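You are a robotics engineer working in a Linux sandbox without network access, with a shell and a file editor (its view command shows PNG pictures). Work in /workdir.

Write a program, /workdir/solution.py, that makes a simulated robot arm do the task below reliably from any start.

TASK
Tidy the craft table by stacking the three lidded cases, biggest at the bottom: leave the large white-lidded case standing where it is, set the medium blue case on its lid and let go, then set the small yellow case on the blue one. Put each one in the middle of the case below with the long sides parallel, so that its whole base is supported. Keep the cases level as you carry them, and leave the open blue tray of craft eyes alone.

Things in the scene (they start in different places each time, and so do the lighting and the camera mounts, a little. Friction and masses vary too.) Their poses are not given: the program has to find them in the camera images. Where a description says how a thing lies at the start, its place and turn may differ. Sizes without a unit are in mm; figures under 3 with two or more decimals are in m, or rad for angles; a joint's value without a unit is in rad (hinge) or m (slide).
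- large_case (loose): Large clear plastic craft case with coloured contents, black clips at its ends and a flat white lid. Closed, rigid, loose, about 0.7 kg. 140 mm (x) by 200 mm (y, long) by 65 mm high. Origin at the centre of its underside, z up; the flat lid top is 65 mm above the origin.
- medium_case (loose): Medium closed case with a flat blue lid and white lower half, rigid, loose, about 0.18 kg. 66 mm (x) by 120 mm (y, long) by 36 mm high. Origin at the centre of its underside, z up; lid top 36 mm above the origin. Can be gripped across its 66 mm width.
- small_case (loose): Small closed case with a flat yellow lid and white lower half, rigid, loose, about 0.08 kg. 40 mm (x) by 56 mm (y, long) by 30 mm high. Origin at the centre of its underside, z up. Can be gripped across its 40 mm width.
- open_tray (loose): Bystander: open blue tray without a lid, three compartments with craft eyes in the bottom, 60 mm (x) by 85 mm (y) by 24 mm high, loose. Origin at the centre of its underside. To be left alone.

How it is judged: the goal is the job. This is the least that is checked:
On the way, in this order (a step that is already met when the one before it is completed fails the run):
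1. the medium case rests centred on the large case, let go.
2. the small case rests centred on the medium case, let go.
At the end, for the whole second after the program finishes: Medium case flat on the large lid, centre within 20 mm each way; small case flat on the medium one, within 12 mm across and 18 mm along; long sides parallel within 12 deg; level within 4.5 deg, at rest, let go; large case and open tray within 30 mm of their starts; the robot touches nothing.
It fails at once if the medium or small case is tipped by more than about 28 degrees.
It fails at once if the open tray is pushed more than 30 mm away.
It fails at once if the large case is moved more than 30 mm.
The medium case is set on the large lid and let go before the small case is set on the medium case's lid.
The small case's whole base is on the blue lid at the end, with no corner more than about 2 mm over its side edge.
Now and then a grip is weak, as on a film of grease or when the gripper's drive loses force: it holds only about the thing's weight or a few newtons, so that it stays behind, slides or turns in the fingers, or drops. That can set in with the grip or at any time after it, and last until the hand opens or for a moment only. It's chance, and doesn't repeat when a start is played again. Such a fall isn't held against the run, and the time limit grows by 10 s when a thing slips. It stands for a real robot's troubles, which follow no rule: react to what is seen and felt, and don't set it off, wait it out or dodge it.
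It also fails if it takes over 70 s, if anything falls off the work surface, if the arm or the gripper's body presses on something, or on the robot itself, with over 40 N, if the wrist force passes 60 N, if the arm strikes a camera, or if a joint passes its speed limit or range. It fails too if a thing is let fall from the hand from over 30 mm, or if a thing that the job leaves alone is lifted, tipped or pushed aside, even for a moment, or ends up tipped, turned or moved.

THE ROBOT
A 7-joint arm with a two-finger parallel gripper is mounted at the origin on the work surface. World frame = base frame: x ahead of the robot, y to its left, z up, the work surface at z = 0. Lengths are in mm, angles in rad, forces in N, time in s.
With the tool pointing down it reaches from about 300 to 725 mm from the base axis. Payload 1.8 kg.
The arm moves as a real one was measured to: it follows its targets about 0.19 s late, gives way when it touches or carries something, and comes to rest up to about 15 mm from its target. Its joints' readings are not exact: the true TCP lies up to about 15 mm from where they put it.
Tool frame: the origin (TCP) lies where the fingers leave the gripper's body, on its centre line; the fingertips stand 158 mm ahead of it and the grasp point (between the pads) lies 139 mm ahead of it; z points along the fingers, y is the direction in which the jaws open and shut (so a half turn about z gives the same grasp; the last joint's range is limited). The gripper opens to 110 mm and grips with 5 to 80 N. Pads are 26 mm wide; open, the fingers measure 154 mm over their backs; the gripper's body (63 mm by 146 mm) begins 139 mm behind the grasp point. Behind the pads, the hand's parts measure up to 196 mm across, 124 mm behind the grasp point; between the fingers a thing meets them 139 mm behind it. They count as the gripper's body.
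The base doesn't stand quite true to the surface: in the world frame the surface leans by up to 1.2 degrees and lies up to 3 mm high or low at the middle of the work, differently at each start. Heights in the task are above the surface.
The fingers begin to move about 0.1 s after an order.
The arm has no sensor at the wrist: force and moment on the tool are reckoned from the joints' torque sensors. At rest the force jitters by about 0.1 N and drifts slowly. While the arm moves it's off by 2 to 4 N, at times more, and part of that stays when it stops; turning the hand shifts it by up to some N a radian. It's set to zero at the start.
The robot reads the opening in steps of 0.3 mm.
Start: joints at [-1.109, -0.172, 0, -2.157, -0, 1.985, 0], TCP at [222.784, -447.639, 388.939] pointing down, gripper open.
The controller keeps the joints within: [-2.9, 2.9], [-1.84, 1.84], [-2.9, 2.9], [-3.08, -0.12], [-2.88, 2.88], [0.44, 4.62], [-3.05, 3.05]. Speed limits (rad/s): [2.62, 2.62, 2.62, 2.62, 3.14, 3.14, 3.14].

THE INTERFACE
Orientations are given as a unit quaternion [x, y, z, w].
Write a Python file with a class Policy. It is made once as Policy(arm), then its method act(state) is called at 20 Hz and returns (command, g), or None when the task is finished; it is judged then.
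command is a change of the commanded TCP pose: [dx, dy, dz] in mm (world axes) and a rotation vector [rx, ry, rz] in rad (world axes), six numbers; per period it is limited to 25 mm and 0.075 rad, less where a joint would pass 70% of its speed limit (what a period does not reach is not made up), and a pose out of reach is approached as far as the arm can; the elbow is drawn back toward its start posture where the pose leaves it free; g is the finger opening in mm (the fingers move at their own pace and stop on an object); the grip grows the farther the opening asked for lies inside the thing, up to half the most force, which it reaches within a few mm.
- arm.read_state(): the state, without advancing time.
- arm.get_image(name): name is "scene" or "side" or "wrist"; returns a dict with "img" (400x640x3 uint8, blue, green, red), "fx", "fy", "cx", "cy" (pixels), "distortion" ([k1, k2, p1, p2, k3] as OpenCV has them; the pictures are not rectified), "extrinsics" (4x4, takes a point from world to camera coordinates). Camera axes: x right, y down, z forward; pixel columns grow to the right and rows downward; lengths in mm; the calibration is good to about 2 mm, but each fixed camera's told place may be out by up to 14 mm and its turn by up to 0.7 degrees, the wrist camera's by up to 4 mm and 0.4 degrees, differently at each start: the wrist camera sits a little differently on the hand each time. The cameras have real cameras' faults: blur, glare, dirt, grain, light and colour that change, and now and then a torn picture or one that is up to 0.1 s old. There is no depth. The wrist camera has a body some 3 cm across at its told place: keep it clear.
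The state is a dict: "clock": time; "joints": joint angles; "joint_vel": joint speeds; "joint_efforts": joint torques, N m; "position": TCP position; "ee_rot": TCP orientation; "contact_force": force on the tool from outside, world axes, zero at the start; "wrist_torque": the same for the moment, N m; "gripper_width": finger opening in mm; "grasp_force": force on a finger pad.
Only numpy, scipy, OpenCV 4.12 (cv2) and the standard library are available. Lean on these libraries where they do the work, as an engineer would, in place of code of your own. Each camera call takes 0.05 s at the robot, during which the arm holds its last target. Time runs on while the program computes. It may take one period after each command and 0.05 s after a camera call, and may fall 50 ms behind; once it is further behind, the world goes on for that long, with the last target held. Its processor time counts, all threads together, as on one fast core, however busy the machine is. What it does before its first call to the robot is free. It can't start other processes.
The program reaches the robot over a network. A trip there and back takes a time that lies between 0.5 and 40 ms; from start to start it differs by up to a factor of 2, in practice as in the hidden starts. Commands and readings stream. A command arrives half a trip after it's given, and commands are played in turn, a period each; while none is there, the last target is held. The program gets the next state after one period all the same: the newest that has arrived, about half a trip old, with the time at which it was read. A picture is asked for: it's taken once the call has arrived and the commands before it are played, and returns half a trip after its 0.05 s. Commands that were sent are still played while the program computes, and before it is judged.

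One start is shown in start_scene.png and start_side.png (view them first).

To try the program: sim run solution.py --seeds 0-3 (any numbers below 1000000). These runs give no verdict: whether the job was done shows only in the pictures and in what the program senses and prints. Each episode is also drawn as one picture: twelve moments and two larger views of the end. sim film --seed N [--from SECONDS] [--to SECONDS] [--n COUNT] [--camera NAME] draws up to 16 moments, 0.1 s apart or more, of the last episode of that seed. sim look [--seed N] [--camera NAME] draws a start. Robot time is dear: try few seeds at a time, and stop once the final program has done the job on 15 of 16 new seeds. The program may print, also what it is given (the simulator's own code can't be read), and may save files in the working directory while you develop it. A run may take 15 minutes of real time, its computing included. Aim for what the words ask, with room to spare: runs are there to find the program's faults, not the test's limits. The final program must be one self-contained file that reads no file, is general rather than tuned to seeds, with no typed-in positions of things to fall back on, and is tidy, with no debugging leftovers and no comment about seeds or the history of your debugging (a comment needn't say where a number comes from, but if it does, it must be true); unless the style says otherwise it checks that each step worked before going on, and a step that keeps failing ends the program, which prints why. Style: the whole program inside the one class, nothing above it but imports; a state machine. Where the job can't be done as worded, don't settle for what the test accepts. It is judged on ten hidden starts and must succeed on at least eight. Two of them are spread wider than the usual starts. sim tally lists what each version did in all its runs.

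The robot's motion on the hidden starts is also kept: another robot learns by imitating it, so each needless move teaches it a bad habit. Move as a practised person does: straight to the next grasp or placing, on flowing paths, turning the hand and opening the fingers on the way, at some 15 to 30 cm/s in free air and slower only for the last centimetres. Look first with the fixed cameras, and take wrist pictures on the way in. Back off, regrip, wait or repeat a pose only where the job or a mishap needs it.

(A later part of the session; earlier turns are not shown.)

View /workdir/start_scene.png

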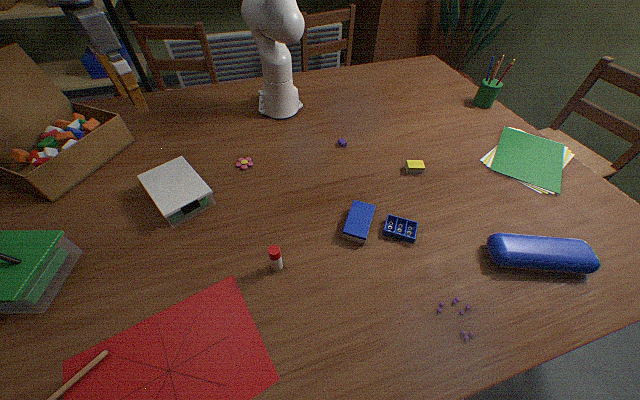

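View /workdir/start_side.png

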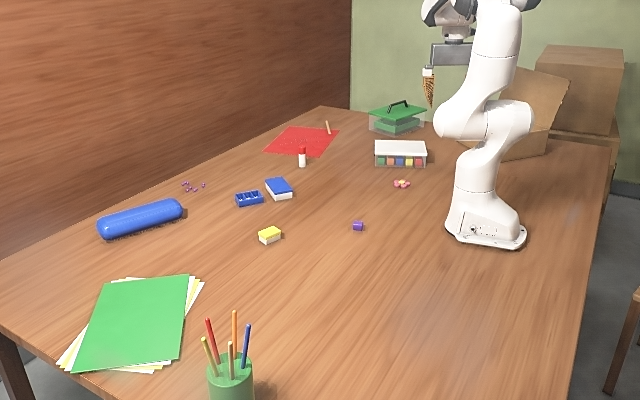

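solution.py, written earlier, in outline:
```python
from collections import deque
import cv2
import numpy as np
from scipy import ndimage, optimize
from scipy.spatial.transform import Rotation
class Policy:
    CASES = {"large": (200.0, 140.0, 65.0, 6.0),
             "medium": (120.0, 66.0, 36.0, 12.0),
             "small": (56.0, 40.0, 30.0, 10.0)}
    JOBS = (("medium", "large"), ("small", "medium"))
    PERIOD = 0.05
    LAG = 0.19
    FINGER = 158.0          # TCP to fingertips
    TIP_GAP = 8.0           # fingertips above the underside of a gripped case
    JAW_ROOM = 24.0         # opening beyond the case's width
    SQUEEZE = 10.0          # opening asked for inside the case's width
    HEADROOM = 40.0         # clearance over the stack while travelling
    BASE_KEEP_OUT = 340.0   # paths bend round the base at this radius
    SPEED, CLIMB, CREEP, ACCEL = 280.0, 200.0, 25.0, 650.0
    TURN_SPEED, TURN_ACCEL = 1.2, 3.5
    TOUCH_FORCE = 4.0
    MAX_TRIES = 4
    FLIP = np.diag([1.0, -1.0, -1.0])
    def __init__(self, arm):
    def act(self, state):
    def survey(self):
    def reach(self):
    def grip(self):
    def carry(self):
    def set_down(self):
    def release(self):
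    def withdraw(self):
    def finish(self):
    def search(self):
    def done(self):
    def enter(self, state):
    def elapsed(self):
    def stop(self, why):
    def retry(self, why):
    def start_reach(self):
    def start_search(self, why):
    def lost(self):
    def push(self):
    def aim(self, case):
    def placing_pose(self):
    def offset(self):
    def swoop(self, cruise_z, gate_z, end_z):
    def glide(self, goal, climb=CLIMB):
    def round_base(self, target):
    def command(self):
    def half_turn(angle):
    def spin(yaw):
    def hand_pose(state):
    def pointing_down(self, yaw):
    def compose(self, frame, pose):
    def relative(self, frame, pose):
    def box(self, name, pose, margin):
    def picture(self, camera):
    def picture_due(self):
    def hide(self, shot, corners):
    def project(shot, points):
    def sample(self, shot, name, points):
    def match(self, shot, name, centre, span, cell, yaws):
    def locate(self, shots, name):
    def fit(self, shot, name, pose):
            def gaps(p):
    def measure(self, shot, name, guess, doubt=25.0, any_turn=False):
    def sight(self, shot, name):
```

```bash
cd /workdir; cat > dbg_tail.py <<'E'

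import pickle, time
_Base = Policy
class _Arm:
    def __init__(s, arm, owner): s.arm, s.o = arm, owner
    def read_state(s): return s.arm.read_state()
    def get_image(s, n):
        r = s.arm.get_image(n); o = s.o
        o.pics.append(dict(cam=n, shot=dict(r), st=o.now, after=s.arm.read_state(), state=o.state.__name__, job=o.job,
            poses={k: None if v is None else v.copy() for k, v in o.poses.items()}, held=None if o.held is None else o.held.copy(), fits=[]))
        return r
class Policy(_Base):
    def __init__(s, arm):
        s.pics, s.log = [], []
        super().__init__(_Arm(arm, s))
    def fit(s, shot, name, pose, *a, **k):
        r = super().fit(shot, name, pose, *a, **k)
        s.pics[-1]['fits'].append((name, np.array(shot['extrinsics']), pose.copy(), None if r is None else r.copy(), shot['clear'].copy()))
        return r
    def dump(s):
        pickle.dump(dict(pics=s.pics, log=s.log, mount=s.mount), open('/workdir/data/r_%d.pkl' % s.tag(), 'wb'))
        print('TAG', s.tag())
    def tag(s): return abs(int(s.pics[0]['shot']['extrinsics'][0][3]*1000))
    def act(s, st):
        t = time.process_time(); name = s.state.__name__
        try: r = super().act(st)
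        except Exception:
            import traceback; print(traceback.format_exc()); r = None
        s.log.append(dict(st=st, state=name, ref=s.ref.copy(), hand=s.hand.copy(), trim=s.trim.copy(), goal=s.goal.copy(), g=s.opening, cpu=time.process_time()-t))
        if r is None or st['clock'] > 66: s.dump(); return None
        return r
E
cat > go.sh <<'E'
cat solution.py dbg_tail.py $2 > dev.py
sim run dev.py --seeds $1 | tee last.txt
awk '/^seed/{s=$2; sub(":","",s)} /TAG/{system("mv data/r_"$2".pkl data/run"s".pkl")}' last.txt
E
cat > show.py <<'E'
import pickle,cv2,numpy as np,sys
from solution import Policy
np.set_printoptions(precision=1,suppress=True,linewidth=200)
P=Policy.__new__(Policy);d=pickle.load(open(f'data/run{sys.argv[1]}.pkl','rb'));out=[]
D=[1,1,1,57.3]
for i,p in enumerate(d['pics']):
    if p['cam']!='wrist' or p['state']=='survey':continue
    im=p['shot']['img'].copy()
    print(i,'%.2f'%p['st']['clock'],p['state'],p['st']['position'],[(n,None if r is None else r*D) for n,E,g,r,c in p['fits']])
    for n,E,g,r,c in p['fits']:
        cv2.drawContours(im,cv2.findContours(c,1,1)[0],-1,(255,0,255))
        for q in P.project(dict(p['shot'],extrinsics=E),P.box(n,g if r is None else r,0)[[0,2,6,4]]): cv2.drawMarker(im,tuple(q.round().astype(int)),(0,0,255) if r is None else (0,255,0),0,14,2)
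    cv2.putText(im,'%d %.1f %s'%(i,p['st']['clock'],p['state']),(5,25),0,.8,(255,255,255),2)
    out.append(cv2.resize(im,(400,250),interpolation=cv2.INTER_AREA))
while len(out)%4:out.append(out[0]*0)
cv2.imwrite('pics/w.png',np.vstack([np.hstack(out[i:i+4]) for i in range(0,len(out),4)]))
if len(sys.argv)>2:
  for l in d['log']:
    s=l['st']
    if float(sys.argv[2])<=s['clock']<=float(sys.argv[3]): print('%.2f'%s['clock'],l['state'][:5],l['ref']*D,(l['hand']-l['ref'])*D,l['trim']*[1,1,1,57,57,57],s['contact_force'],'%.1f %.1f %d'%(s['gripper_width'],s['grasp_force'],l['cpu']*1000))
E
bash go.sh 1; python3 show.py 1 0 11
```

View /workdir/pics/w.png

```text
seed 1: ran (24.08 s, 0.81 s of it while the program computed)
  peaks (forces smoothed over 0.04 s; joint_speed as a share of its limit): {'wrist_N': 6.08, 'joint_speed': 0.56}
  printed:
    medium [-1.46025804e+00 -1.19982364e+00  3.69877840e+01  3.16988308e-03]
    small [ 6.45822261e-01 -9.37832685e-01  2.87500481e+01 -6.78542326e-03]
    TAG 232834
seed 1 drawn, picture: /workdir/pics/film_7_1.png
1 run
3 2.02 reach [ 403.3 -437.8  299. ] [('medium', array([ 483.9, -462.5,   43.8,  126.4]))]
4 2.32 reach [ 463.9 -444.2  277.7] [('medium', array([ 483.2, -462.4,   43.2,  126.5]))]
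5 2.60 reach [ 488.5 -456.6  261.6] [('medium', array([ 483.1, -461.7,   42.5,  126.3]))]
6 2.88 reach [ 497.8 -465.8  232.3] [('medium', array([ 482.6, -460.5,   40.2,  126.2]))]
7 3.17 reach [ 493.4 -470.3  217.2] [('medium', array([ 482.4, -460.2,   39.8,  126.3]))]
8 3.49 reach [ 491.8 -469.6  209.5] [('medium', array([ 482.4, -460. ,   39.7,  126.3]))]
9 3.77 reach [ 489.8 -467.2  205.6] [('medium', array([ 482.6, -460. ,   39.8,  126.4]))]
10 4.10 reach [ 485.8 -463.6  206.7] [('medium', array([ 482.8, -460.2,   40.1,  126.4]))]
11 4.38 reach [ 482.7 -461.2  208. ] [('medium', array([ 482.9, -460.3,   40.4,  126.3]))]
12 5.51 grip [ 478.9 -456.7  167. ] [('medium', array([   5.4,    2.9, -125.9,   -0.1]))]
13 8.84 carry [542.7 225.1 267.4] [('medium', array([   5.9,    2.3, -124.8,    0.2])), ('large', None)]
14 9.12 carry [551.3 288.2 265.3] [('medium', array([   5.7,    2.3, -125.3,    0.1])), ('large', array([558.8, 337.5,  66.1,  21.5]))]
15 9.41 carry [560.3 318.3 263.7] [('medium', array([   5.6,    2.4, -125.6,    0.1])), ('large', array([558.5, 337.5,  65.9,  21.5]))]
16 9.69 carry [558.9 336.4 259.2] [('medium', array([   5.6,    2.5, -125.8,   -0. ])), ('large', array([558.1, 337.3,  65.8,  21.3]))]
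17 10.02 carry [558.2 335.4 244.7] [('medium', array([   5.5,    2.4, -126. ,    0. ])), ('large', array([558. , 337.4,  66. ,  21.2]))]
18 10.30 carry [560.4 334.1 239.4] [('medium', array([   5.5,    2.4, -126.1,    0.1])), ('large', array([557.9, 337.4,  66. ,  21.3]))]
19 10.62 carry [560.3 335.2 235.4] [('medium', array([   5.5,    2.4, -126.1,    0.1])), ('large', array([557.7, 337.4,  66.2,  21.3]))]
20 10.91 carry [558.6 335.4 234.9] [('medium', array([   5.5,    2.4, -126.2,    0.1])), ('large', array([557.6, 337.4,  66.2,  21.3]))]
21 11.19 carry [556.  334.2 238.5] [('medium', array([   5.5,    2.4, -126.1,    0.1])), ('large', array([557.7, 337.3,  66.3,  21.3]))]
22 12.68 withdraw [552.9 332.9 234.3] [('medium', array([556.9, 335.9, 103.7,  21.5])), ('large', array([557.8, 337.6,  66.8,  21.3]))]
23 13.96 reach [574.1 113.5 302.2] [('small', None)]
24 14.28 reach [572.5  51.9 302.9] [('small', array([575.4,  16.7,  25.1,  96. ]))]
25 14.57 reach [574.3  29.5 302.4] [('small', array([575.5,  17.6,  27.7,  95.8]))]
26 14.89 reach [571.3  18.6 289. ] [('small', array([575.5,  18. ,  28.4,  96. ]))]
27 15.18 reach [568.7  16.5 255.5] [('small', array([575.3,  18.9,  29.2,  96. ]))]
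28 15.46 reach [571.   16.4 222. ] [('small', array([574.8,  19.2,  28.8,  95.9]))]
29 15.74 reach [573.3  16.3 196.7] [('small', array([574.5,  19.7,  29.1,  95.8]))]
30 16.82 grip [575.8  19.3 162.9] [('small', array([   0.4,    2.3, -134.8,    0.4]))]
31 18.50 carry [550.3 247.1 314.9] [('small', array([   1.4,    2.2, -132.3,    0.6])), ('medium', array([558.6, 333.9, 104.8,  22.4]))]
32 18.78 carry [551.4 300.9 308. ] [('small', array([   1.4,    2.3, -133.2,    0.9])), ('medium', array([558.4, 335.1, 102.1,  21.5]))]
33 19.11 carry [556.7 328.8 306.2] [('small', array([   1.6,    2.3, -133.1,    0.5])), ('medium', array([558.2, 334.9, 103.2,  21.5]))]
34 19.39 carry [557.7 333.3 293.5] [('small', array([   1.3,    2.3, -133.6,    0.6])), ('medium', array([557.8, 335. , 103. ,  21.5]))]
35 19.72 carry [561.5 334.  280. ] [('small', array([   1.4,    2.3, -132.7,    0.6])), ('medium', array([557.5, 335. , 104.1,  21.5]))]
36 20.00 carry [562.1 335.  271.3] [('small', array([   1.5,    2.3, -132.7,    0.6])), ('medium', array([557.2, 335.3, 104. ,  21.4]))]
37 20.28 carry [560.9 335.  266. ] [('small', array([   1.7,    2.3, -132.4,    0.6])), ('medium', array([557. , 335.4, 103.8,  21.4]))]
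38 20.57 carry [561.  335.4 265.1] [('small', array([   1.8,    2.2, -132.3,    0.5])), ('medium', array([557. , 335.5, 103.9,  21.3]))]
39 20.85 carry [560.  334.9 265.1] [('small', array([   1.9,    2.2, -132.1,    0.5])), ('medium', array([557.1, 335.5, 103.8,  21.4]))]
40 22.23 withdraw [555.7 330.8 264.8] [('small', array([558. , 335.8, 133.1,  20.8])), ('medium', array([557.1, 336.4, 104.3,  21.2]))]
0.00 surve [ 222.9 -447.8  388.3  -63.5] [0. 0. 0. 0.] [ 0.  0.  0. -0. -0. -0.] [0. 0. 0.] 110.4 0.0 631
0.97 reach [ 224.5 -447.8  386.6  -63. ] [-1.6 -0.   1.6 -0.5] [ 0.  0. -0. -0. -0.  0.] [-0.1  0.  -0.1] 110.4 0.0 0
1.02 reach [ 227.8 -447.8  383.4  -62. ] [-4.9 -0.   4.9 -1.5] [ 0.  0. -0. -0. -0.  0.] [-0.1  0.1 -0.1] 110.4 0.0 0
1.07 reach [ 232.6 -447.8  378.5  -61.2] [-9.8 -0.   9.8 -2.3] [ 0.  0. -0. -0. -0.  0.] [0.  0.2 0. ] 110.2 0.0 0
1.12 reach [ 239.1 -447.8  372.   -60.7] [-16.2  -0.1  16.2  -2.8] [-0. -0.  0. -0. -0. -0.] [0.  0.1 0.1] 107.2 0.0 0
1.18 reach [ 247.3 -447.8  364.5  -60.4] [-24.1  -0.   23.5  -3.1] [ 0.  -0.  -0.  -0.1 -0.   0. ] [-0.6  0.2  0.5] 96.6 0.0 0
1.23 reach [ 257.  -447.7  357.1  -60.3] [-33.    0.3  30.1  -3. ] [ 0.2 -0.1 -0.1 -0.1 -0.   0.1] [-1.3 -0.1  1.6] 92.2 0.0 0
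1.27 reach [ 268.4 -447.7  350.4  -60.2] [-42.4   0.6  35.1  -2.7] [ 0.5 -0.1 -0.5 -0.1 -0.1  0.2] [-1.6  0.3  1.9] 90.8 0.0 0
1.32 reach [ 281.4 -447.6  344.2  -60.1] [-51.9   0.8  38.3  -2.4] [ 1.  -0.3 -1.1 -0.1 -0.1  0.3] [-2.   0.6  3. ] 90.3 0.0 0
1.38 reach [ 295.4 -447.6  338.4  -60.1] [-60.5   1.   39.7  -1.9] [ 1.7 -0.4 -1.9 -0.1 -0.1  0.4] [-2.2  0.2  3.2] 90.0 0.0 0
1.43 reach [ 309.4 -447.5  332.9  -60. ] [-67.5   1.3  39.4  -1.2] [ 2.5 -0.6 -2.6 -0.1 -0.1  0.5] [-1.8  0.7  2.3] 90.0 0.0 0
1.48 reach [ 323.4 -447.5  327.7  -60. ] [-72.7   1.7  37.8  -0.5] [ 3.2 -0.8 -3.4 -0.1 -0.1  0.5] [-1.6  0.2  2.3] 90.0 0.0 0
1.52 reach [ 337.4 -447.4  322.9  -60. ] [-76.3   2.6  34.8  -0. ] [ 4.  -1.2 -4.1 -0.1 -0.2  0.5] [-1.1  0.2  1.7] 90.0 0.0 0
1.57 reach [ 351.4 -447.4  318.3  -60. ] [-78.4   4.1  31.1   0.4] [ 4.7 -1.7 -4.9 -0.1 -0.2  0.4] [-0.8  1.1  0.6] 90.0 0.0 0
1.62 reach [ 365.4 -447.3  313.9  -60. ] [-79.3   5.7  27.4   0.7] [ 5.5 -2.4 -5.4 -0.1 -0.2  0.3] [-0.6  1.1  0.4] 90.0 0.0 0
1.68 reach [ 379.4 -447.3  309.6  -60. ] [-79.1   7.3  24.1   0.9] [ 6.2 -3.1 -5.6 -0.1 -0.2  0.2] [-0.6  1.  -0.3] 90.0 0.0 0
1.73 reach [ 393.4 -447.2  305.3  -60. ] [-78.3   8.6  21.6   1.1] [ 7.  -3.9 -5.6 -0.1 -0.2  0.1] [-0.5  0.9 -0.1] 90.0 0.0 0
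1.77 reach [ 407.4 -447.2  301.   -60. ] [-77.3   9.7  19.8   1.1] [ 7.7 -4.6 -5.5 -0.1 -0.2  0. ] [-1.2  1.  -0.5] 90.0 0.0 0
1.82 reach [ 421.3 -447.1  296.8  -60. ] [-76.1  10.3  18.7   1.1] [ 8.5 -5.4 -5.3 -0.2 -0.2 -0.1] [-2.   1.1 -0.3] 90.0 0.0 0
1.88 reach [ 434.1 -447.1  292.6  -60. ] [-74.   10.6  18.2   1.1] [ 9.2 -6.1 -5.  -0.2 -0.2 -0.2] [-0.9  1.2 -0. ] 90.0 0.0 1
1.93 reach [ 445.8 -447.   288.5  -60. ] [-71.1  10.5  18.    1. ] [10.  -6.9 -4.7 -0.3 -0.1 -0.3] [-0.1  0.9  1. ] 90.0 0.0 1
1.98 reach [ 456.4 -447.   284.7  -60. ] [-67.3  10.   18.    0.9] [10.7 -7.6 -4.5 -0.3 -0.  -0.4] [-0.3  1.9  0.9] 90.0 0.0 0
2.02 reach [ 465.9 -448.2  280.6  -59.5] [-62.7  10.4  18.4   0.3] [11.5 -8.4 -4.4 -0.4  0.  -0.5] [0.2 1.6 0.9] 90.0 0.0 56
2.22 reach [ 474.2 -450.4  274.9  -58.5] [-22.8   8.4   9.6  -1. ] [12.1 -9.  -4.4 -0.4  0.1 -0.5] [ 1.5  0.5 -0.5] 90.0 0.0 0
2.27 reach [ 481.  -453.3  267.5  -57. ] [-22.2  10.4  13.2  -2.5] [12.1 -9.5 -4.  -0.4  0.2 -0.6] [ 1.8  1.7 -0.4] 90.0 0.0 0
2.32 reach [ 486.1 -456.4  260.   -55.6] [-22.3  12.2  17.6  -3.9] [ 11.8 -10.   -3.4  -0.4   0.3  -0.6] [-0.8  2.4 -0.4] 90.0 0.0 19
2.45 reach [ 489.7 -459.3  252.5  -54.7] [-13.2   9.   18.7  -4.1] [11.4 -9.9 -2.9 -0.4  0.4 -0.6] [-0.2  2.6  0.3] 90.0 0.0 0
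2.50 reach [ 491.7 -461.8  245.   -54.3] [-10.5   9.2  23.3  -4.3] [ 11.3 -10.   -2.9  -0.3   0.5  -0.5] [-0.6  2.2 -0.2] 90.0 0.0 0
2.55 reach [ 492.2 -463.7  238.5  -54. ] [-7.2  9.1 26.7 -4.3] [11.  -9.9 -2.9 -0.3  0.6 -0.4] [-0.8  2.5  0.5] 90.0 0.0 0
2.60 reach [ 491.3 -464.7  233.2  -53.8] [-2.8  8.1 28.5 -4. ] [10.5 -9.8 -2.8 -0.3  0.7 -0.3] [-0.5  2.6  0.3] 90.0 0.0 19
2.73 reach [ 489.2 -464.6  229.5  -53.8] [ 6.5  2.8 18.6 -2.6] [10.  -9.8 -3.1 -0.3  0.8 -0.2] [-0.1  2.3  0.1] 90.0 0.0 0
2.78 reach [ 486.8 -463.5  226.   -53.7] [10.3  0.1 16.3 -2.4] [ 9.4 -9.8 -3.4 -0.3  0.8 -0.1] [ 0.2  2.3 -0.2] 90.0 0.0 0
2.83 reach [ 485.3 -462.8  222.5  -53.7] [12.5 -1.9 14.5 -2.1] [ 8.7 -9.7 -3.4 -0.3  0.8  0. ] [ 0.6  2.4 -0.1] 90.0 0.0 0
2.88 reach [ 484.4 -462.3  220.4  -53.7] [13.4 -3.6 12.  -1.9] [ 8.  -9.5 -3.1 -0.4  0.7  0.1] [0.7 1.5 0.5] 90.0 0.0 22
3.02 reach [ 483.8 -461.9  218.   -53.7] [11.5 -6.2  4.3 -1.4] [ 7.2 -8.9 -2.6 -0.5  0.6  0.2] [0.4 1.7 0.7] 90.0 0.0 0
3.07 reach [ 483.5 -461.7  216.4  -53.7] [11.  -7.4  3.5 -1.4] [ 6.5 -8.2 -2.3 -0.6  0.6  0.3] [0.4 1.9 0.9] 90.0 0.0 1
3.12 reach [ 483.3 -461.6  215.4  -53.7] [10.6 -8.2  2.9 -1.3] [ 5.7 -7.5 -1.9 -0.7  0.5  0.4] [0.8 2.1 0.8] 90.0 0.0 0
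3.17 reach [ 483.1 -461.4  214.7  -53.7] [10.3 -9.   2.6 -1.2] [ 5.  -6.7 -1.4 -0.8  0.4  0.5] [0.8 2.1 0.8] 90.0 0.0 20
3.29 reach [ 482.9 -461.2  213.9  -53.7] [ 9.6 -9.5  0.4 -0.9] [ 4.2 -6.  -1.1 -0.8  0.3  0.6] [0.9 2.  1.2] 90.0 0.0 0
3.34 reach [ 482.9 -461.1  213.2  -53.7] [ 9.3 -9.3 -0.3 -0.8] [ 3.5 -5.2 -0.8 -0.9  0.2  0.7] [0.2 2.  1. ] 90.0 0.0 0
3.39 reach [ 482.8 -461.1  212.5  -53.7] [ 9.1 -9.1 -0.8 -0.8] [ 2.7 -4.5 -0.3 -1.   0.1  0.8] [0.1 1.9 1.4] 90.0 0.0 0
3.44 reach [ 482.8 -461.   211.9  -53.7] [ 9.  -8.9 -1.3 -0.7] [ 2.  -3.7  0.2 -1.   0.1  0.9] [0.1 1.9 1.6] 90.0 0.0 0
3.49 reach [ 482.7 -460.7  211.3  -53.7] [ 9.1 -8.9 -1.8 -0.6] [ 1.2 -3.   0.8 -1.1  0.   1. ] [0.6 1.9 1.3] 90.0 0.0 21
3.62 reach [ 482.6 -460.5  210.2  -53.7] [ 8.5 -8.1 -3.5 -0.3] [ 0.5 -2.2  1.5 -1.1 -0.   1. ] [1.4 2.2 0.6] 90.0 0.0 0
3.67 reach [ 482.5 -460.4  209.5  -53.7] [ 8.1 -7.7 -3.4 -0.2] [-0.3 -1.5  2.2 -1.1 -0.   1. ] [1.1 2.  0.5] 90.0 0.0 0
3.73 reach [ 482.5 -460.3  209.   -53.7] [ 7.8 -7.4 -3.3 -0.1] [-1.  -0.7  2.9 -1.1 -0.1  1.1] [1.5 2.2 0.2] 90.0 0.0 0
3.77 reach [ 482.5 -460.2  208.7  -53.7] [ 7.3 -7.  -3.1 -0.1] [-1.8  0.   3.6 -1.1 -0.1  1.1] [ 1.5  2.3 -0.1] 90.0 0.0 21
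3.90 reach [ 482.5 -460.1  208.5  -53.7] [ 5.8 -5.7 -2.8 -0. ] [-2.5  0.7  4.1 -1.1 -0.2  1.1] [ 1.3  2.3 -0.2] 90.0 0.0 1
3.95 reach [ 482.5 -460.1  208.3  -53.7] [ 5.1 -5.1 -2.4  0. ] [-3.1  1.3  4.5 -1.  -0.2  1.1] [ 1.7  2.2 -0.2] 90.0 0.0 0
4.00 reach [ 482.5 -460.1  208.1  -53.7] [ 4.5 -4.6 -2.1  0.1] [-3.6  1.8  4.8 -1.  -0.2  1. ] [ 1.5  2.2 -0.6] 90.0 0.0 0
4.05 reach [ 482.5 -460.   208.   -53.7] [ 3.9 -4.1 -1.7  0.1] [-4.1  2.3  5.1 -1.  -0.3  1. ] [ 1.3  2.2 -0.7] 90.0 0.0 0
4.10 reach [ 482.6 -460.1  208.2  -53.7] [ 3.3 -3.5 -1.5  0.1] [-4.5  2.7  5.4 -0.9 -0.3  1. ] [ 1.4  2.4 -1.4] 90.0 0.0 21
4.23 reach [ 482.6 -460.1  206.7  -53.7] [ 1.5 -2.1  0.7  0.2] [-4.7  2.9  5.4 -0.9 -0.4  1. ] [ 1.6  1.9 -1.4] 90.0 0.0 1
4.28 reach [ 482.7 -460.1  203.6  -53.6] [ 0.9 -1.7  4.1  0.2] [-4.8  3.2  5.5 -0.8 -0.4  1. ] [ 1.3  2.2 -1.4] 90.0 0.0 0
4.33 reach [ 482.7 -460.1  198.9  -53.6] [ 0.4 -1.4  9.   0.2] [-4.9  3.3  5.5 -0.8 -0.5  0.9] [ 1.3  2.2 -1.3] 90.0 0.0 0
4.38 reach [ 482.8 -460.2  194.6  -53.7] [-0.1 -1.  13.5  0.2] [-4.9  3.5  5.5 -0.7 -0.5  0.9] [ 1.1  2.4 -1.5] 90.0 0.0 21
4.51 reach [ 482.8 -460.2  190.9  -53.7] [-1.  -0.4 15.4  0.3] [-4.8  3.5  5.3 -0.6 -0.6  0.9] [ 1.2  1.5 -0.9] 90.0 0.0 1
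4.56 reach [ 482.8 -460.2  187.8  -53.7] [-1.6  0.1 17.   0.3] [-4.6  3.5  4.8 -0.6 -0.6  0.8] [ 0.9  2.1 -0.9] 90.0 0.0 0
4.61 reach [ 482.8 -460.3  185.2  -53.7] [-2.3  0.7 18.   0.3] [-4.4  3.4  4.1 -0.5 -0.7  0.8] [0.6 1.8 0.1] 90.0 0.0 0
4.66 reach [ 482.8 -460.3  183.   -53.7] [-3.   1.3 18.5  0.3] [-4.   3.3  3.4 -0.4 -0.7  0.8] [0.5 1.5 0.2] 90.0 0.0 0
4.71 reach [ 482.9 -460.3  181.   -53.7] [-3.6  1.9 18.5  0.3] [-3.6  3.1  2.7 -0.4 -0.8  0.7] [0.5 1.7 0.1] 90.0 0.0 0
4.76 reach [ 482.9 -460.3  179.   -53.7] [-4.2  2.5 18.3  0.3] [-3.1  2.8  2.  -0.3 -0.8  0.7] [0.4 1.9 0.9] 90.0 0.0 0
4.81 reach [ 482.9 -460.3  177.   -53.7] [-4.7  3.1 17.9  0.2] [-2.5  2.4  1.2 -0.2 -0.9  0.7] [0.7 2.2 1.2] 90.0 0.0 0
4.86 reach [ 482.9 -460.3  175.   -53.7] [-4.9  3.5 17.2  0.2] [-1.9  2.   0.5 -0.2 -0.9  0.6] [0.9 1.7 1.6] 90.0 0.0 1
4.91 reach [ 482.9 -460.3  173.1  -53.7] [-5.   3.7 16.2  0.2] [-1.3  1.6 -0.3 -0.1 -0.9  0.6] [0.4 1.4 1.6] 90.0 0.0 1
4.96 reach [ 482.9 -460.3  172.   -53.7] [-4.8  3.8 14.5  0.1] [-0.8  1.1 -1.  -0.1 -1.   0.6] [0.5 1.  1.2] 90.0 0.0 0
5.01 reach [ 482.9 -460.3  171.3  -53.7] [-4.6  3.7 12.2  0.1] [-0.2  0.7 -1.6 -0.1 -1.   0.6] [0.6 0.9 1.4] 90.0 0.0 0
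5.06 reach [ 482.9 -460.3  170.9  -53.7] [-4.4  3.7  9.7  0.1] [ 0.3  0.2 -2.  -0.  -1.   0.6] [0.6 1.3 1.6] 90.0 0.0 0
5.11 reach [ 482.9 -460.3  170.7  -53.7] [-4.3  3.6  7.   0.1] [ 0.8 -0.2 -2.4 -0.  -1.   0.6] [0.8 1.4 1.9] 90.0 0.0 1
5.16 reach [ 482.9 -460.3  170.6  -53.7] [-4.2  3.6  4.3  0. ] [ 1.3 -0.6 -2.6 -0.  -1.   0.6] [0.9 1.7 2.2] 90.0 0.0 1
5.21 reach [ 482.9 -460.3  170.5  -53.7] [-4.1  3.6  2.   0. ] [ 1.3 -0.6 -2.6 -0.  -1.   0.6] [1.2 1.9 2.3] 90.0 0.0 0
5.26 grip [ 482.9 -460.3  170.4  -53.7] [-4.1  3.6 -0.   0. ] [ 1.3 -0.6 -2.6 -0.  -1.   0.6] [1.  2.4 2. ] 90.0 0.0 0
5.31 grip [ 482.9 -460.3  170.4  -53.7] [-4.1  3.6 -1.5 -0. ] [ 1.3 -0.6 -2.6 -0.  -1.   0.6] [1.  2.4 2. ] 90.0 0.0 0
5.36 grip [ 482.9 -460.3  170.4  -53.7] [-4.   3.6 -2.6 -0. ] [ 1.3 -0.6 -2.6 -0.  -1.   0.6] [1.  2.2 2. ] 90.0 0.0 0
5.41 grip [ 482.9 -460.3  170.4  -53.7] [-4.   3.6 -3.2 -0. ] [ 1.3 -0.6 -2.6 -0.  -1.   0.6] [0.9 1.9 2.3] 87.0 0.0 0
5.46 grip [ 482.9 -460.3  170.3  -53.7] [-4.   3.6 -3.4 -0. ] [ 1.3 -0.6 -2.6 -0.  -1.   0.6] [0.9 1.9 2.3] 72.9 0.0 0
5.51 grip [ 482.9 -460.3  170.3  -53.7] [-3.9  3.5 -3.4 -0. ] [ 1.8 -1.1 -2.2 -0.  -1.   0.6] [0.8 1.8 1.1] 64.2 39.9 10
5.64 carry [ 482.9 -460.3  172.   -53.7] [-3.9  3.6 -5.  -0. ] [ 2.3 -1.5 -1.8 -0.1 -1.   0.6] [0.6 2.2 2. ] 64.2 39.9 0
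5.69 carry [ 482.9 -460.3  175.2  -53.7] [-3.9  3.6 -8.2 -0. ] [ 2.7 -1.9 -1.4 -0.1 -1.   0.6] [0.5 2.1 2.3] 64.2 39.9 0
5.74 carry [ 482.9 -460.3  180.1  -53.7] [ -3.8   3.6 -13.1  -0. ] [ 3.2 -2.3 -1.  -0.1 -1.   0.6] [0.3 2.4 2. ] 64.2 39.9 1
5.79 carry [ 482.9 -460.3  186.6  -53.7] [ -3.8   3.6 -19.5  -0. ] [ 3.6 -2.8 -0.6 -0.1 -1.   0.6] [0.6 2.  0.4] 64.2 39.9 1
5.84 carry [ 482.9 -460.3  194.7  -53.7] [ -3.6   3.4 -27.5  -0. ] [ 4.1 -3.2 -0.2 -0.1 -1.   0.6] [ 0.5  2.2 -0. ] 64.2 39.9 0
5.89 carry [ 482.9 -460.3  204.4  -53.7] [ -3.2   3.  -36.6  -0. ] [ 4.5 -3.5  0.4 -0.1 -1.   0.6] [-0.2  2.7 -1. ] 64.2 39.9 0
5.94 carry [ 482.9 -460.3  214.4  -53.7] [ -2.3   2.1 -45.2  -0. ] [ 4.7 -3.8  1.1 -0.1 -1.   0.6] [-0.7  3.2 -1.5] 64.2 39.9 0
5.99 carry [ 483.  -458.7  224.4  -53.2] [ -1.   -0.9 -52.9  -0.5] [ 4.8 -3.9  1.9 -0.1 -1.   0.6] [-1.6  2.7 -2.3] 64.2 39.9 1
6.04 carry [ 483.3 -455.4  233.9  -52.2] [  0.2  -5.6 -58.7  -1.5] [ 4.8 -3.8  2.6 -0.  -0.9  0.6] [-0.1  2.1 -3.2] 64.2 39.9 0
6.09 carry [ 483.8 -450.6  242.3  -50.7] [  1.1 -11.9 -61.9  -3. ] [ 4.5 -3.5  3.4  0.  -0.8  0.6] [ 0.6  2.2 -3.8] 64.2 39.9 1
6.14 carry [ 484.5 -444.1  249.5  -48.7] [  1.8 -19.7 -62.   -5. ] [ 4.1 -3.1  4.1  0.1 -0.8  0.6] [-0.2  1.7 -4.7] 64.2 39.9 0
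6.19 carry [ 485.3 -436.   255.5  -46.1] [  2.2 -28.5 -59.2  -7.2] [ 3.6 -2.6  4.9  0.2 -0.7  0.6] [-0.3  1.1 -4.5] 64.2 39.9 1
6.24 carry [ 486.2 -426.3  260.1  -43.1] [  2.2 -38.2 -53.6  -9.6] [ 2.9 -1.8  5.6  0.2 -0.6  0.6] [-0.2  0.8 -3.2] 64.2 39.9 0
6.29 carry [ 487.4 -415.   263.   -39.7] [  1.8 -48.2 -45.7 -12.1] [ 2.2 -1.1  6.4  0.3 -0.6  0.5] [-0.8  0.9 -3.6] 64.2 39.9 1
6.34 carry [ 488.7 -402.1  264.6  -36.3] [  1.5 -58.2 -36.4 -14.1] [ 1.5 -0.3  7.1  0.4 -0.5  0.6] [-1.2  0.1 -3.7] 64.2 39.9 1
6.39 carry [ 490.1 -388.1  265.5  -32.8] [  1.7 -67.6 -26.8 -15.7] [ 0.7  0.4  7.9  0.5 -0.4  0.6] [-1.1 -0.3 -1.5] 64.2 39.9 0
6.44 carry [ 491.5 -374.2  266.1  -29.4] [  2.4 -75.1 -17.9 -16.9] [-0.   1.2  8.6  0.6 -0.4  0.7] [ 0.6  0.1 -1.3] 64.2 39.9 1
6.49 carry [ 492.8 -360.3  266.4  -26. ] [  3.5 -80.3 -10.4 -17.6] [-0.8  1.9  9.2  0.7 -0.3  0.8] [ 2.5 -1.6 -1.4] 64.2 39.9 1
6.54 carry [ 494.2 -346.3  266.6  -22.5] [  4.6 -83.4  -4.7 -18.1] [-1.5  2.7  9.3  0.7 -0.2  0.9] [ 2.2  0.  -1.2] 64.2 39.9 0
6.59 carry [ 495.6 -332.4  266.7  -19.1] [  5.7 -84.5  -0.8 -18.4] [-2.3  3.4  9.2  0.7 -0.1  1. ] [ 2.6 -0.4 -0.9] 64.2 39.9 1
6.64 carry [ 497.  -318.5  266.8  -15.6] [  6.5 -84.    1.5 -18.5] [-3.   4.2  8.9  0.7 -0.   1.1] [ 2.8  1.  -0.6] 64.2 39.9 1
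6.69 carry [ 498.4 -304.5  266.8  -12.2] [  7.  -82.2   2.5 -18.5] [-3.8  4.9  8.5  0.7  0.   1.2] [ 1.7  1.1 -0.5] 64.2 39.9 0
6.74 carry [ 499.8 -290.6  266.9   -8.8] [  7.  -79.8   2.8 -18.4] [-4.5  5.7  8.1  0.6  0.   1.3] [ 2.2  0.9 -1.3] 64.2 39.9 0
6.79 carry [ 501.2 -276.7  266.9   -5.3] [  6.6 -77.1   2.6 -18.3] [-5.3  6.4  7.8  0.5 -0.   1.4] [ 2.8  2.  -2.2] 64.2 39.9 1
6.84 carry [ 502.6 -262.8  266.9   -1.9] [  6.  -74.6   2.1 -18.2] [-6.   7.2  7.5  0.4 -0.1  1.5] [ 2.4  3.5 -2.9] 64.2 39.9 0
6.89 carry [ 504.  -248.8  266.9    1.4] [  5.2 -72.4   1.6 -18. ] [-6.8  7.9  7.3  0.3 -0.2  1.6] [ 2.2  2.6 -2.2] 64.2 39.9 0
6.94 carry [ 505.4 -234.9  266.9    4.4] [  4.4 -70.7   1.  -17.4] [-7.5  8.3  7.2  0.2 -0.3  1.7] [ 3.5  3.4 -1.4] 64.2 39.9 0
6.99 carry [ 506.8 -221.   266.9    7.1] [  3.5 -69.2   0.4 -16.5] [-8.3  8.6  7.1  0.1 -0.4  1.8] [ 3.8  3.1 -1.2] 64.2 39.9 0
7.04 carry [ 508.1 -207.   266.9    9.4] [  2.4 -68.   -0.1 -15.2] [-9.   8.7  7.1  0.  -0.5  1.9] [ 3.1  2.7 -2.7] 64.2 39.9 1
7.09 carry [ 509.5 -193.1  266.9   11.3] [  1.3 -67.   -0.6 -13.7] [-9.8  8.8  7.2 -0.1 -0.6  2. ] [ 1.9  2.8 -2.2] 64.2 39.9 0
7.14 carry [ 510.9 -179.2  266.9   12.8] [  0.1 -66.2  -0.9 -11.9] [-10.5   8.7   7.3  -0.2  -0.7   2.1] [ 1.2  3.1 -1.6] 64.2 39.9 0
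7.19 carry [ 512.3 -165.2  266.9   13.8] [ -1.2 -65.4  -1.1  -9.9] [-11.2   8.5   7.4  -0.3  -0.8   2.2] [ 1.7  3.2 -2.3] 64.2 39.9 0
7.24 carry [ 513.7 -151.3  266.9   14.4] [ -2.4 -64.7  -1.2  -7.7] [-11.7   8.2   7.6  -0.4  -0.9   2.3] [ 1.4  3.7 -2.3] 64.2 39.9 0
7.29 carry [ 515.1 -137.4  266.9   14.7] [ -3.7 -64.1  -1.1  -5.5] [-12.    7.9   7.7  -0.4  -1.    2.4] [ 1.2  3.7 -1.7] 64.2 39.9 1
7.34 carry [ 516.5 -123.4  266.9   14.8] [ -5.  -63.7  -1.   -3.6] [-12.2   7.5   7.8  -0.5  -1.1   2.5] [ 1.5  4.4 -1.2] 64.2 39.9 1
7.39 carry [ 517.9 -109.5  266.9   14.9] [ -6.3 -63.4  -0.8  -2.1] [-12.3   7.1   7.9  -0.5  -1.2   2.5] [ 1.5  3.4 -1.8] 64.2 39.9 0
7.44 carry [519.3 -95.6 266.9  15. ] [ -7.5 -63.2  -0.5  -0.7] [-12.2   6.7   8.   -0.5  -1.3   2.4] [ 0.   4.8 -2.7] 64.2 39.9 1
7.49 carry [520.7 -81.7 266.9  15. ] [ -8.7 -63.1  -0.2   0.5] [-11.9   6.2   8.   -0.5  -1.4   2.3] [ 0.6  5.5 -1.5] 64.2 39.9 1
7.54 carry [522.1 -67.7 266.9  15.1] [ -9.8 -63.3   0.2   1.6] [-11.6   5.8   8.   -0.5  -1.5   2.2] [ 0.6  5.3 -2. ] 64.2 39.9 1
7.59 carry [523.4 -53.8 266.9  15.1] [-10.9 -63.8   0.5   2.3] [-11.1   5.4   7.9  -0.5  -1.5   2.1] [ 1.7  4.9 -1.9] 64.2 39.9 1
7.64 carry [524.8 -39.9 266.9  15.1] [-11.7 -64.3   0.8   2.7] [-10.5   5.1   7.8  -0.5  -1.6   2. ] [ 2.5  4.1 -1.7] 64.2 39.9 0
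7.69 carry [526.2 -25.9 266.9  15.1] [-12.4 -64.9   1.1   3. ] [-9.8  4.9  7.7 -0.5 -1.6  1.9] [ 2.   4.8 -2. ] 64.2 39.9 1
7.74 carry [527.6 -12.  266.9  15.1] [-12.9 -65.4   1.3   3.2] [-9.   4.7  7.5 -0.5 -1.6  1.8] [ 2.3  4.2 -0.7] 64.2 39.9 0
7.79 carry [529.    1.9 266.9  15.1] [-13.2 -65.9   1.5   3.2] [-8.3  4.6  7.3 -0.4 -1.6  1.7] [ 2.2  4.5 -1.1] 64.2 39.9 0
7.84 carry [530.4  15.9 266.9  15.1] [-13.4 -66.2   1.7   3.2] [-7.5  4.5  7.1 -0.4 -1.6  1.6] [ 1.4  5.1 -1.8] 64.2 39.9 0
7.89 carry [531.8  29.8 266.9  15.1] [-13.5 -66.3   1.8   3.2] [-6.8  4.4  6.9 -0.3 -1.6  1.5] [ 2.5  4.  -2.3] 64.2 39.9 0
7.94 carry [533.2  43.7 266.9  15.1] [-13.8 -66.5   1.9   3.1] [-6.   4.4  6.7 -0.3 -1.6  1.4] [ 2.5  3.6 -1.2] 64.2 39.9 0
7.99 carry [534.6  57.7 266.9  15.1] [-14.5 -66.5   2.1   3. ] [-5.3  4.4  6.5 -0.2 -1.5  1.3] [ 3.2  3.8 -0.5] 64.2 39.9 1
8.04 carry [536.   71.6 266.9  15.1] [-15.6 -66.6   2.2   2.8] [-4.5  4.3  6.2 -0.2 -1.5  1.2] [ 2.   3.9 -0.8] 64.2 39.9 0
8.09 carry [537.4  85.5 266.9  15.1] [-17.  -66.7   2.4   2.7] [-3.8  4.3  5.9 -0.2 -1.4  1.1] [ 1.6  4.8 -0.9] 64.2 39.9 1
8.14 carry [538.7  99.4 266.9  15.1] [-18.5 -66.7   2.6   2.5] [-3.   4.3  5.6 -0.1 -1.3  1. ] [ 2.1  5.6 -0.9] 64.2 39.9 0
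8.19 carry [540.1 113.4 266.9  15.1] [-19.6 -66.8   3.    2.4] [-2.3  4.3  5.2 -0.1 -1.3  0.9] [ 1.8  5.2 -1.5] 64.2 39.9 0
8.24 carry [541.5 127.3 266.9  15.1] [-20.4 -66.8   3.4   2.2] [-1.5  4.3  4.8 -0.1 -1.2  0.8] [ 0.6  5.7 -2.1] 64.2 39.9 1
8.29 carry [542.9 141.2 266.9  15.1] [-20.7 -66.8   3.8   2. ] [-0.8  4.3  4.4 -0.1 -1.1  0.7] [ 0.4  3.9 -0.7] 64.2 39.9 1
8.34 carry [544.3 155.2 266.9  15.1] [-20.7 -67.    4.1   1.9] [-0.   4.3  3.9 -0.1 -1.   0.6] [ 1.6  3.7 -1.7] 64.2 39.9 0
8.39 carry [545.7 169.1 266.9  15.1] [-20.4 -67.3   4.2   1.8] [ 0.7  4.3  3.4 -0.1 -0.9  0.5] [ 0.5  4.6 -1.5] 64.2 39.9 0
8.44 carry [547.1 183.  266.9  15.1] [-19.8 -67.7   4.1   1.7] [ 1.5  4.4  2.9 -0.2 -0.8  0.4] [ 0.7  4.9 -2.5] 64.2 39.9 0
8.49 carry [548.5 197.  266.9  15.1] [-19.1 -68.    3.8   1.6] [ 2.2  4.6  2.4 -0.2 -0.7  0.3] [ 1.3  4.4 -0.9] 64.2 39.9 0
8.54 carry [549.9 210.9 266.9  15.1] [-18.4 -68.4   3.4   1.5] [ 3.   4.7  2.  -0.3 -0.6  0.2] [ 0.9  4.5 -1.5] 64.2 39.9 0
8.59 carry [551.3 224.8 266.9  15.1] [-17.8 -68.8   2.8   1.4] [ 3.7  5.   1.7 -0.3 -0.5  0.1] [ 1.1  4.6 -1.4] 64.2 39.9 0
8.64 carry [552.7 238.8 266.9  15.1] [-17.2 -69.2   2.2   1.3] [ 4.5  5.3  1.4 -0.4 -0.4 -0. ] [ 0.5  4.5 -1.7] 64.2 39.9 0
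8.69 carry [554.  252.4 266.9  15.1] [-16.7 -69.2   1.6   1.2] [ 5.2  5.6  1.2 -0.4 -0.3 -0.1] [ 0.7  4.2 -1.8] 64.2 39.9 1
8.74 carry [555.3 265.  266.9  15.1] [-16.1 -68.    1.1   1.1] [ 6.   5.9  1.1 -0.5 -0.2 -0.2] [ 1.8  4.6 -2. ] 64.2 39.9 1
8.79 carry [556.4 276.5 266.9  15.1] [-15.5 -65.5   0.7   1. ] [ 6.7  6.2  1.  -0.5 -0.1 -0.3] [ 1.3  5.6 -1.7] 64.2 39.9 0
8.84 carry [557.3 286.9 266.9  15. ] [-14.6 -61.8   0.5   1. ] [ 7.5  6.5  0.9 -0.6  0.  -0.4] [ 1.1  4.1 -0.9] 64.2 39.9 28
8.97 carry [558.1 296.3 266.9  14.9] [-10.9 -34.5   0.2   0.9] [ 8.2  6.7  0.9 -0.6  0.1 -0.5] [ 0.9  7.  -2.2] 64.2 39.9 0
9.03 carry [558.8 304.5 266.9  14.9] [-10.2 -31.6  -0.2   0.9] [ 9.   7.   0.9 -0.7  0.2 -0.6] [ 1.6  6.2 -2.5] 64.2 39.9 0
9.07 carry [559.4 311.6 266.9  14.9] [ -9.5 -30.1  -0.9   0.9] [ 9.7  6.8  1.  -0.8  0.2 -0.7] [ 1.7  5.1 -2.3] 64.2 39.9 0
9.12 carry [558.4 318.4 267.1  15.3] [ -7.1 -30.1  -1.8   0.3] [10.4  6.2  1.2 -0.8  0.2 -0.8] [ 0.9  3.8 -1.7] 64.2 39.9 27
9.26 carry [556.9 323.9 267.2  16.3] [ -0.5 -19.5  -2.7  -1.2] [10.7  6.1  1.5 -0.9  0.2 -0.8] [ 1.5  5.2 -1.4] 64.2 39.9 1
9.31 carry [555.8 327.8 265.9  17.8] [  2.3 -18.   -1.5  -2.8] [10.8  6.2  1.8 -0.9  0.2 -0.8] [ 1.4  6.5 -1.9] 64.2 39.9 0
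9.36 carry [555.2 330.2 262.9  19.2] [  4.3 -15.9   1.2  -4.2] [10.8  6.1  2.2 -1.   0.1 -0.8] [ 1.2  5.3 -1.5] 64.2 39.9 0
9.41 carry [554.8 331.4 258.6  20.2] [  5.6 -13.1   5.2  -5. ] [10.6  5.9  2.6 -1.   0.1 -0.8] [ 1.4  5.  -2.1] 64.2 39.9 27
9.54 carry [554.6 332.1 254.2  20.7] [ 6.2 -3.4  8.4 -4.4] [10.   5.7  3.  -1.   0.1 -0.7] [ 1.9  5.5 -1.3] 64.2 39.9 1
9.59 carry [554.4 332.6 250.5  21. ] [ 5.7 -0.4 11.3 -4.3] [ 9.4  5.4  3.1 -1.   0.  -0.6] [ 1.9  6.  -1. ] 64.2 39.9 0
9.64 carry [554.4 332.8 247.4  21.1] [ 5.2  2.  13.3 -4. ] [ 8.9  4.9  3.2 -1.  -0.  -0.5] [ 2.   5.7 -0.4] 64.2 39.9 0
9.69 carry [554.2 332.9 244.7  21.2] [ 4.7  3.5 14.4 -3.6] [ 8.4  4.3  3.3 -1.  -0.1 -0.4] [2.8 6.4 0.2] 64.2 39.9 25
9.82 carry [554.1 332.9 243.   21.3] [ 3.5  4.3 10.2 -2.6] [ 8.   3.7  3.1 -1.  -0.2 -0.3] [1.  6.6 0.2] 64.2 39.9 0
9.87 carry [554.  332.9 241.8  21.3] [ 3.4  4.   8.8 -2.3] [ 7.7  3.2  2.8 -0.9 -0.3 -0.2] [ 0.9  6.3 -0.8] 64.2 39.9 0
9.92 carry [554.  333.  241.1  21.3] [ 3.4  3.5  7.3 -2.2] [ 7.3  2.8  2.6 -0.8 -0.4 -0.1] [ 0.3  6.6 -0.9] 64.2 39.9 1
9.97 carry [553.9 333.  240.6  21.4] [ 3.7  2.9  5.8 -2. ] [ 6.9  2.4  2.5 -0.7 -0.5  0. ] [ 0.3  6.1 -1.5] 64.2 39.9 1
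10.02 carry [553.9 333.  240.5  21.3] [ 4.3  2.4  4.3 -1.8] [ 6.4  2.1  2.5 -0.6 -0.6  0.1] [ 0.1  6.4 -1.3] 64.2 39.9 27
10.15 carry [553.9 333.  240.3  21.3] [ 6.1  1.4  1.  -1.3] [ 5.7  1.9  2.5 -0.5 -0.7  0.2] [ 0.9  6.1 -0.7] 64.2 39.9 0
10.20 carry [553.8 333.1 240.2  21.3] [ 6.3  1.1  0.3 -1.2] [ 5.   1.8  2.5 -0.4 -0.7  0.3] [ 1.4  6.  -0.9] 64.2 39.9 1
10.25 carry [553.8 333.1 240.1  21.3] [ 6.4  1.  -0.2 -1.1] [ 4.2  1.7  2.6 -0.3 -0.8  0.4] [ 0.9  5.8 -1.1] 64.2 39.9 1
10.30 carry [553.8 333.1 240.2  21.3] [ 6.6  1.  -0.8 -0.9] [ 3.5  1.5  2.7 -0.2 -0.9  0.5] [ 1.   5.8 -1. ] 64.2 39.9 26
10.43 carry [553.8 333.1 240.2  21.2] [ 6.9  1.4 -2.4 -0.6] [ 2.7  1.4  3.  -0.1 -0.9  0.6] [ 1.1  5.7 -0.4] 64.2 39.9 0
10.47 carry [553.7 333.1 240.2  21.2] [ 6.8  1.6 -3.  -0.5] [ 2.   1.2  3.4  0.  -0.9  0.7] [ 1.4  5.9 -0.5] 64.2 39.9 1
10.53 carry [553.7 333.1 240.1  21.2] [ 6.7  1.7 -3.6 -0.4] [ 1.2  1.   3.8  0.1 -0.9  0.7] [ 1.2  6.1 -0.2] 64.2 39.9 0
10.57 carry [553.7 333.1 240.1  21.2] [ 6.6  1.9 -4.1 -0.3] [ 0.5  0.7  4.3  0.2 -0.9  0.7] [ 1.4  6.  -0.4] 64.2 39.9 1
10.62 carry [553.7 333.1 240.2  21.2] [ 6.6  2.1 -4.8 -0.2] [-0.3  0.5  4.9  0.3 -0.9  0.8] [ 1.8  5.7 -0.8] 64.2 39.9 31
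10.76 carry [553.7 333.1 240.2  21.2] [ 6.   2.5 -5.8 -0. ] [-1.   0.2  5.6  0.4 -0.9  0.8] [ 2.   5.4 -0.9] 64.2 39.9 0
10.81 carry [553.6 333.1 240.3  21.2] [ 5.7  2.4 -5.8  0. ] [-1.7 -0.1  6.2  0.5 -0.9  0.8] [ 2.3  5.3 -0.9] 64.2 39.9 0
10.86 carry [553.6 333.1 240.2  21.2] [ 5.3  2.4 -5.6  0.1] [-2.3 -0.4  6.9  0.6 -0.9  0.8] [ 2.8  5.8 -0.9] 64.2 39.9 1
10.91 carry [553.6 333.1 240.4  21.2] [ 5.   2.2 -5.5  0.1] [-2.9 -0.7  7.5  0.7 -0.8  0.8] [ 2.9  5.7 -1.3] 64.2 39.9 26
```

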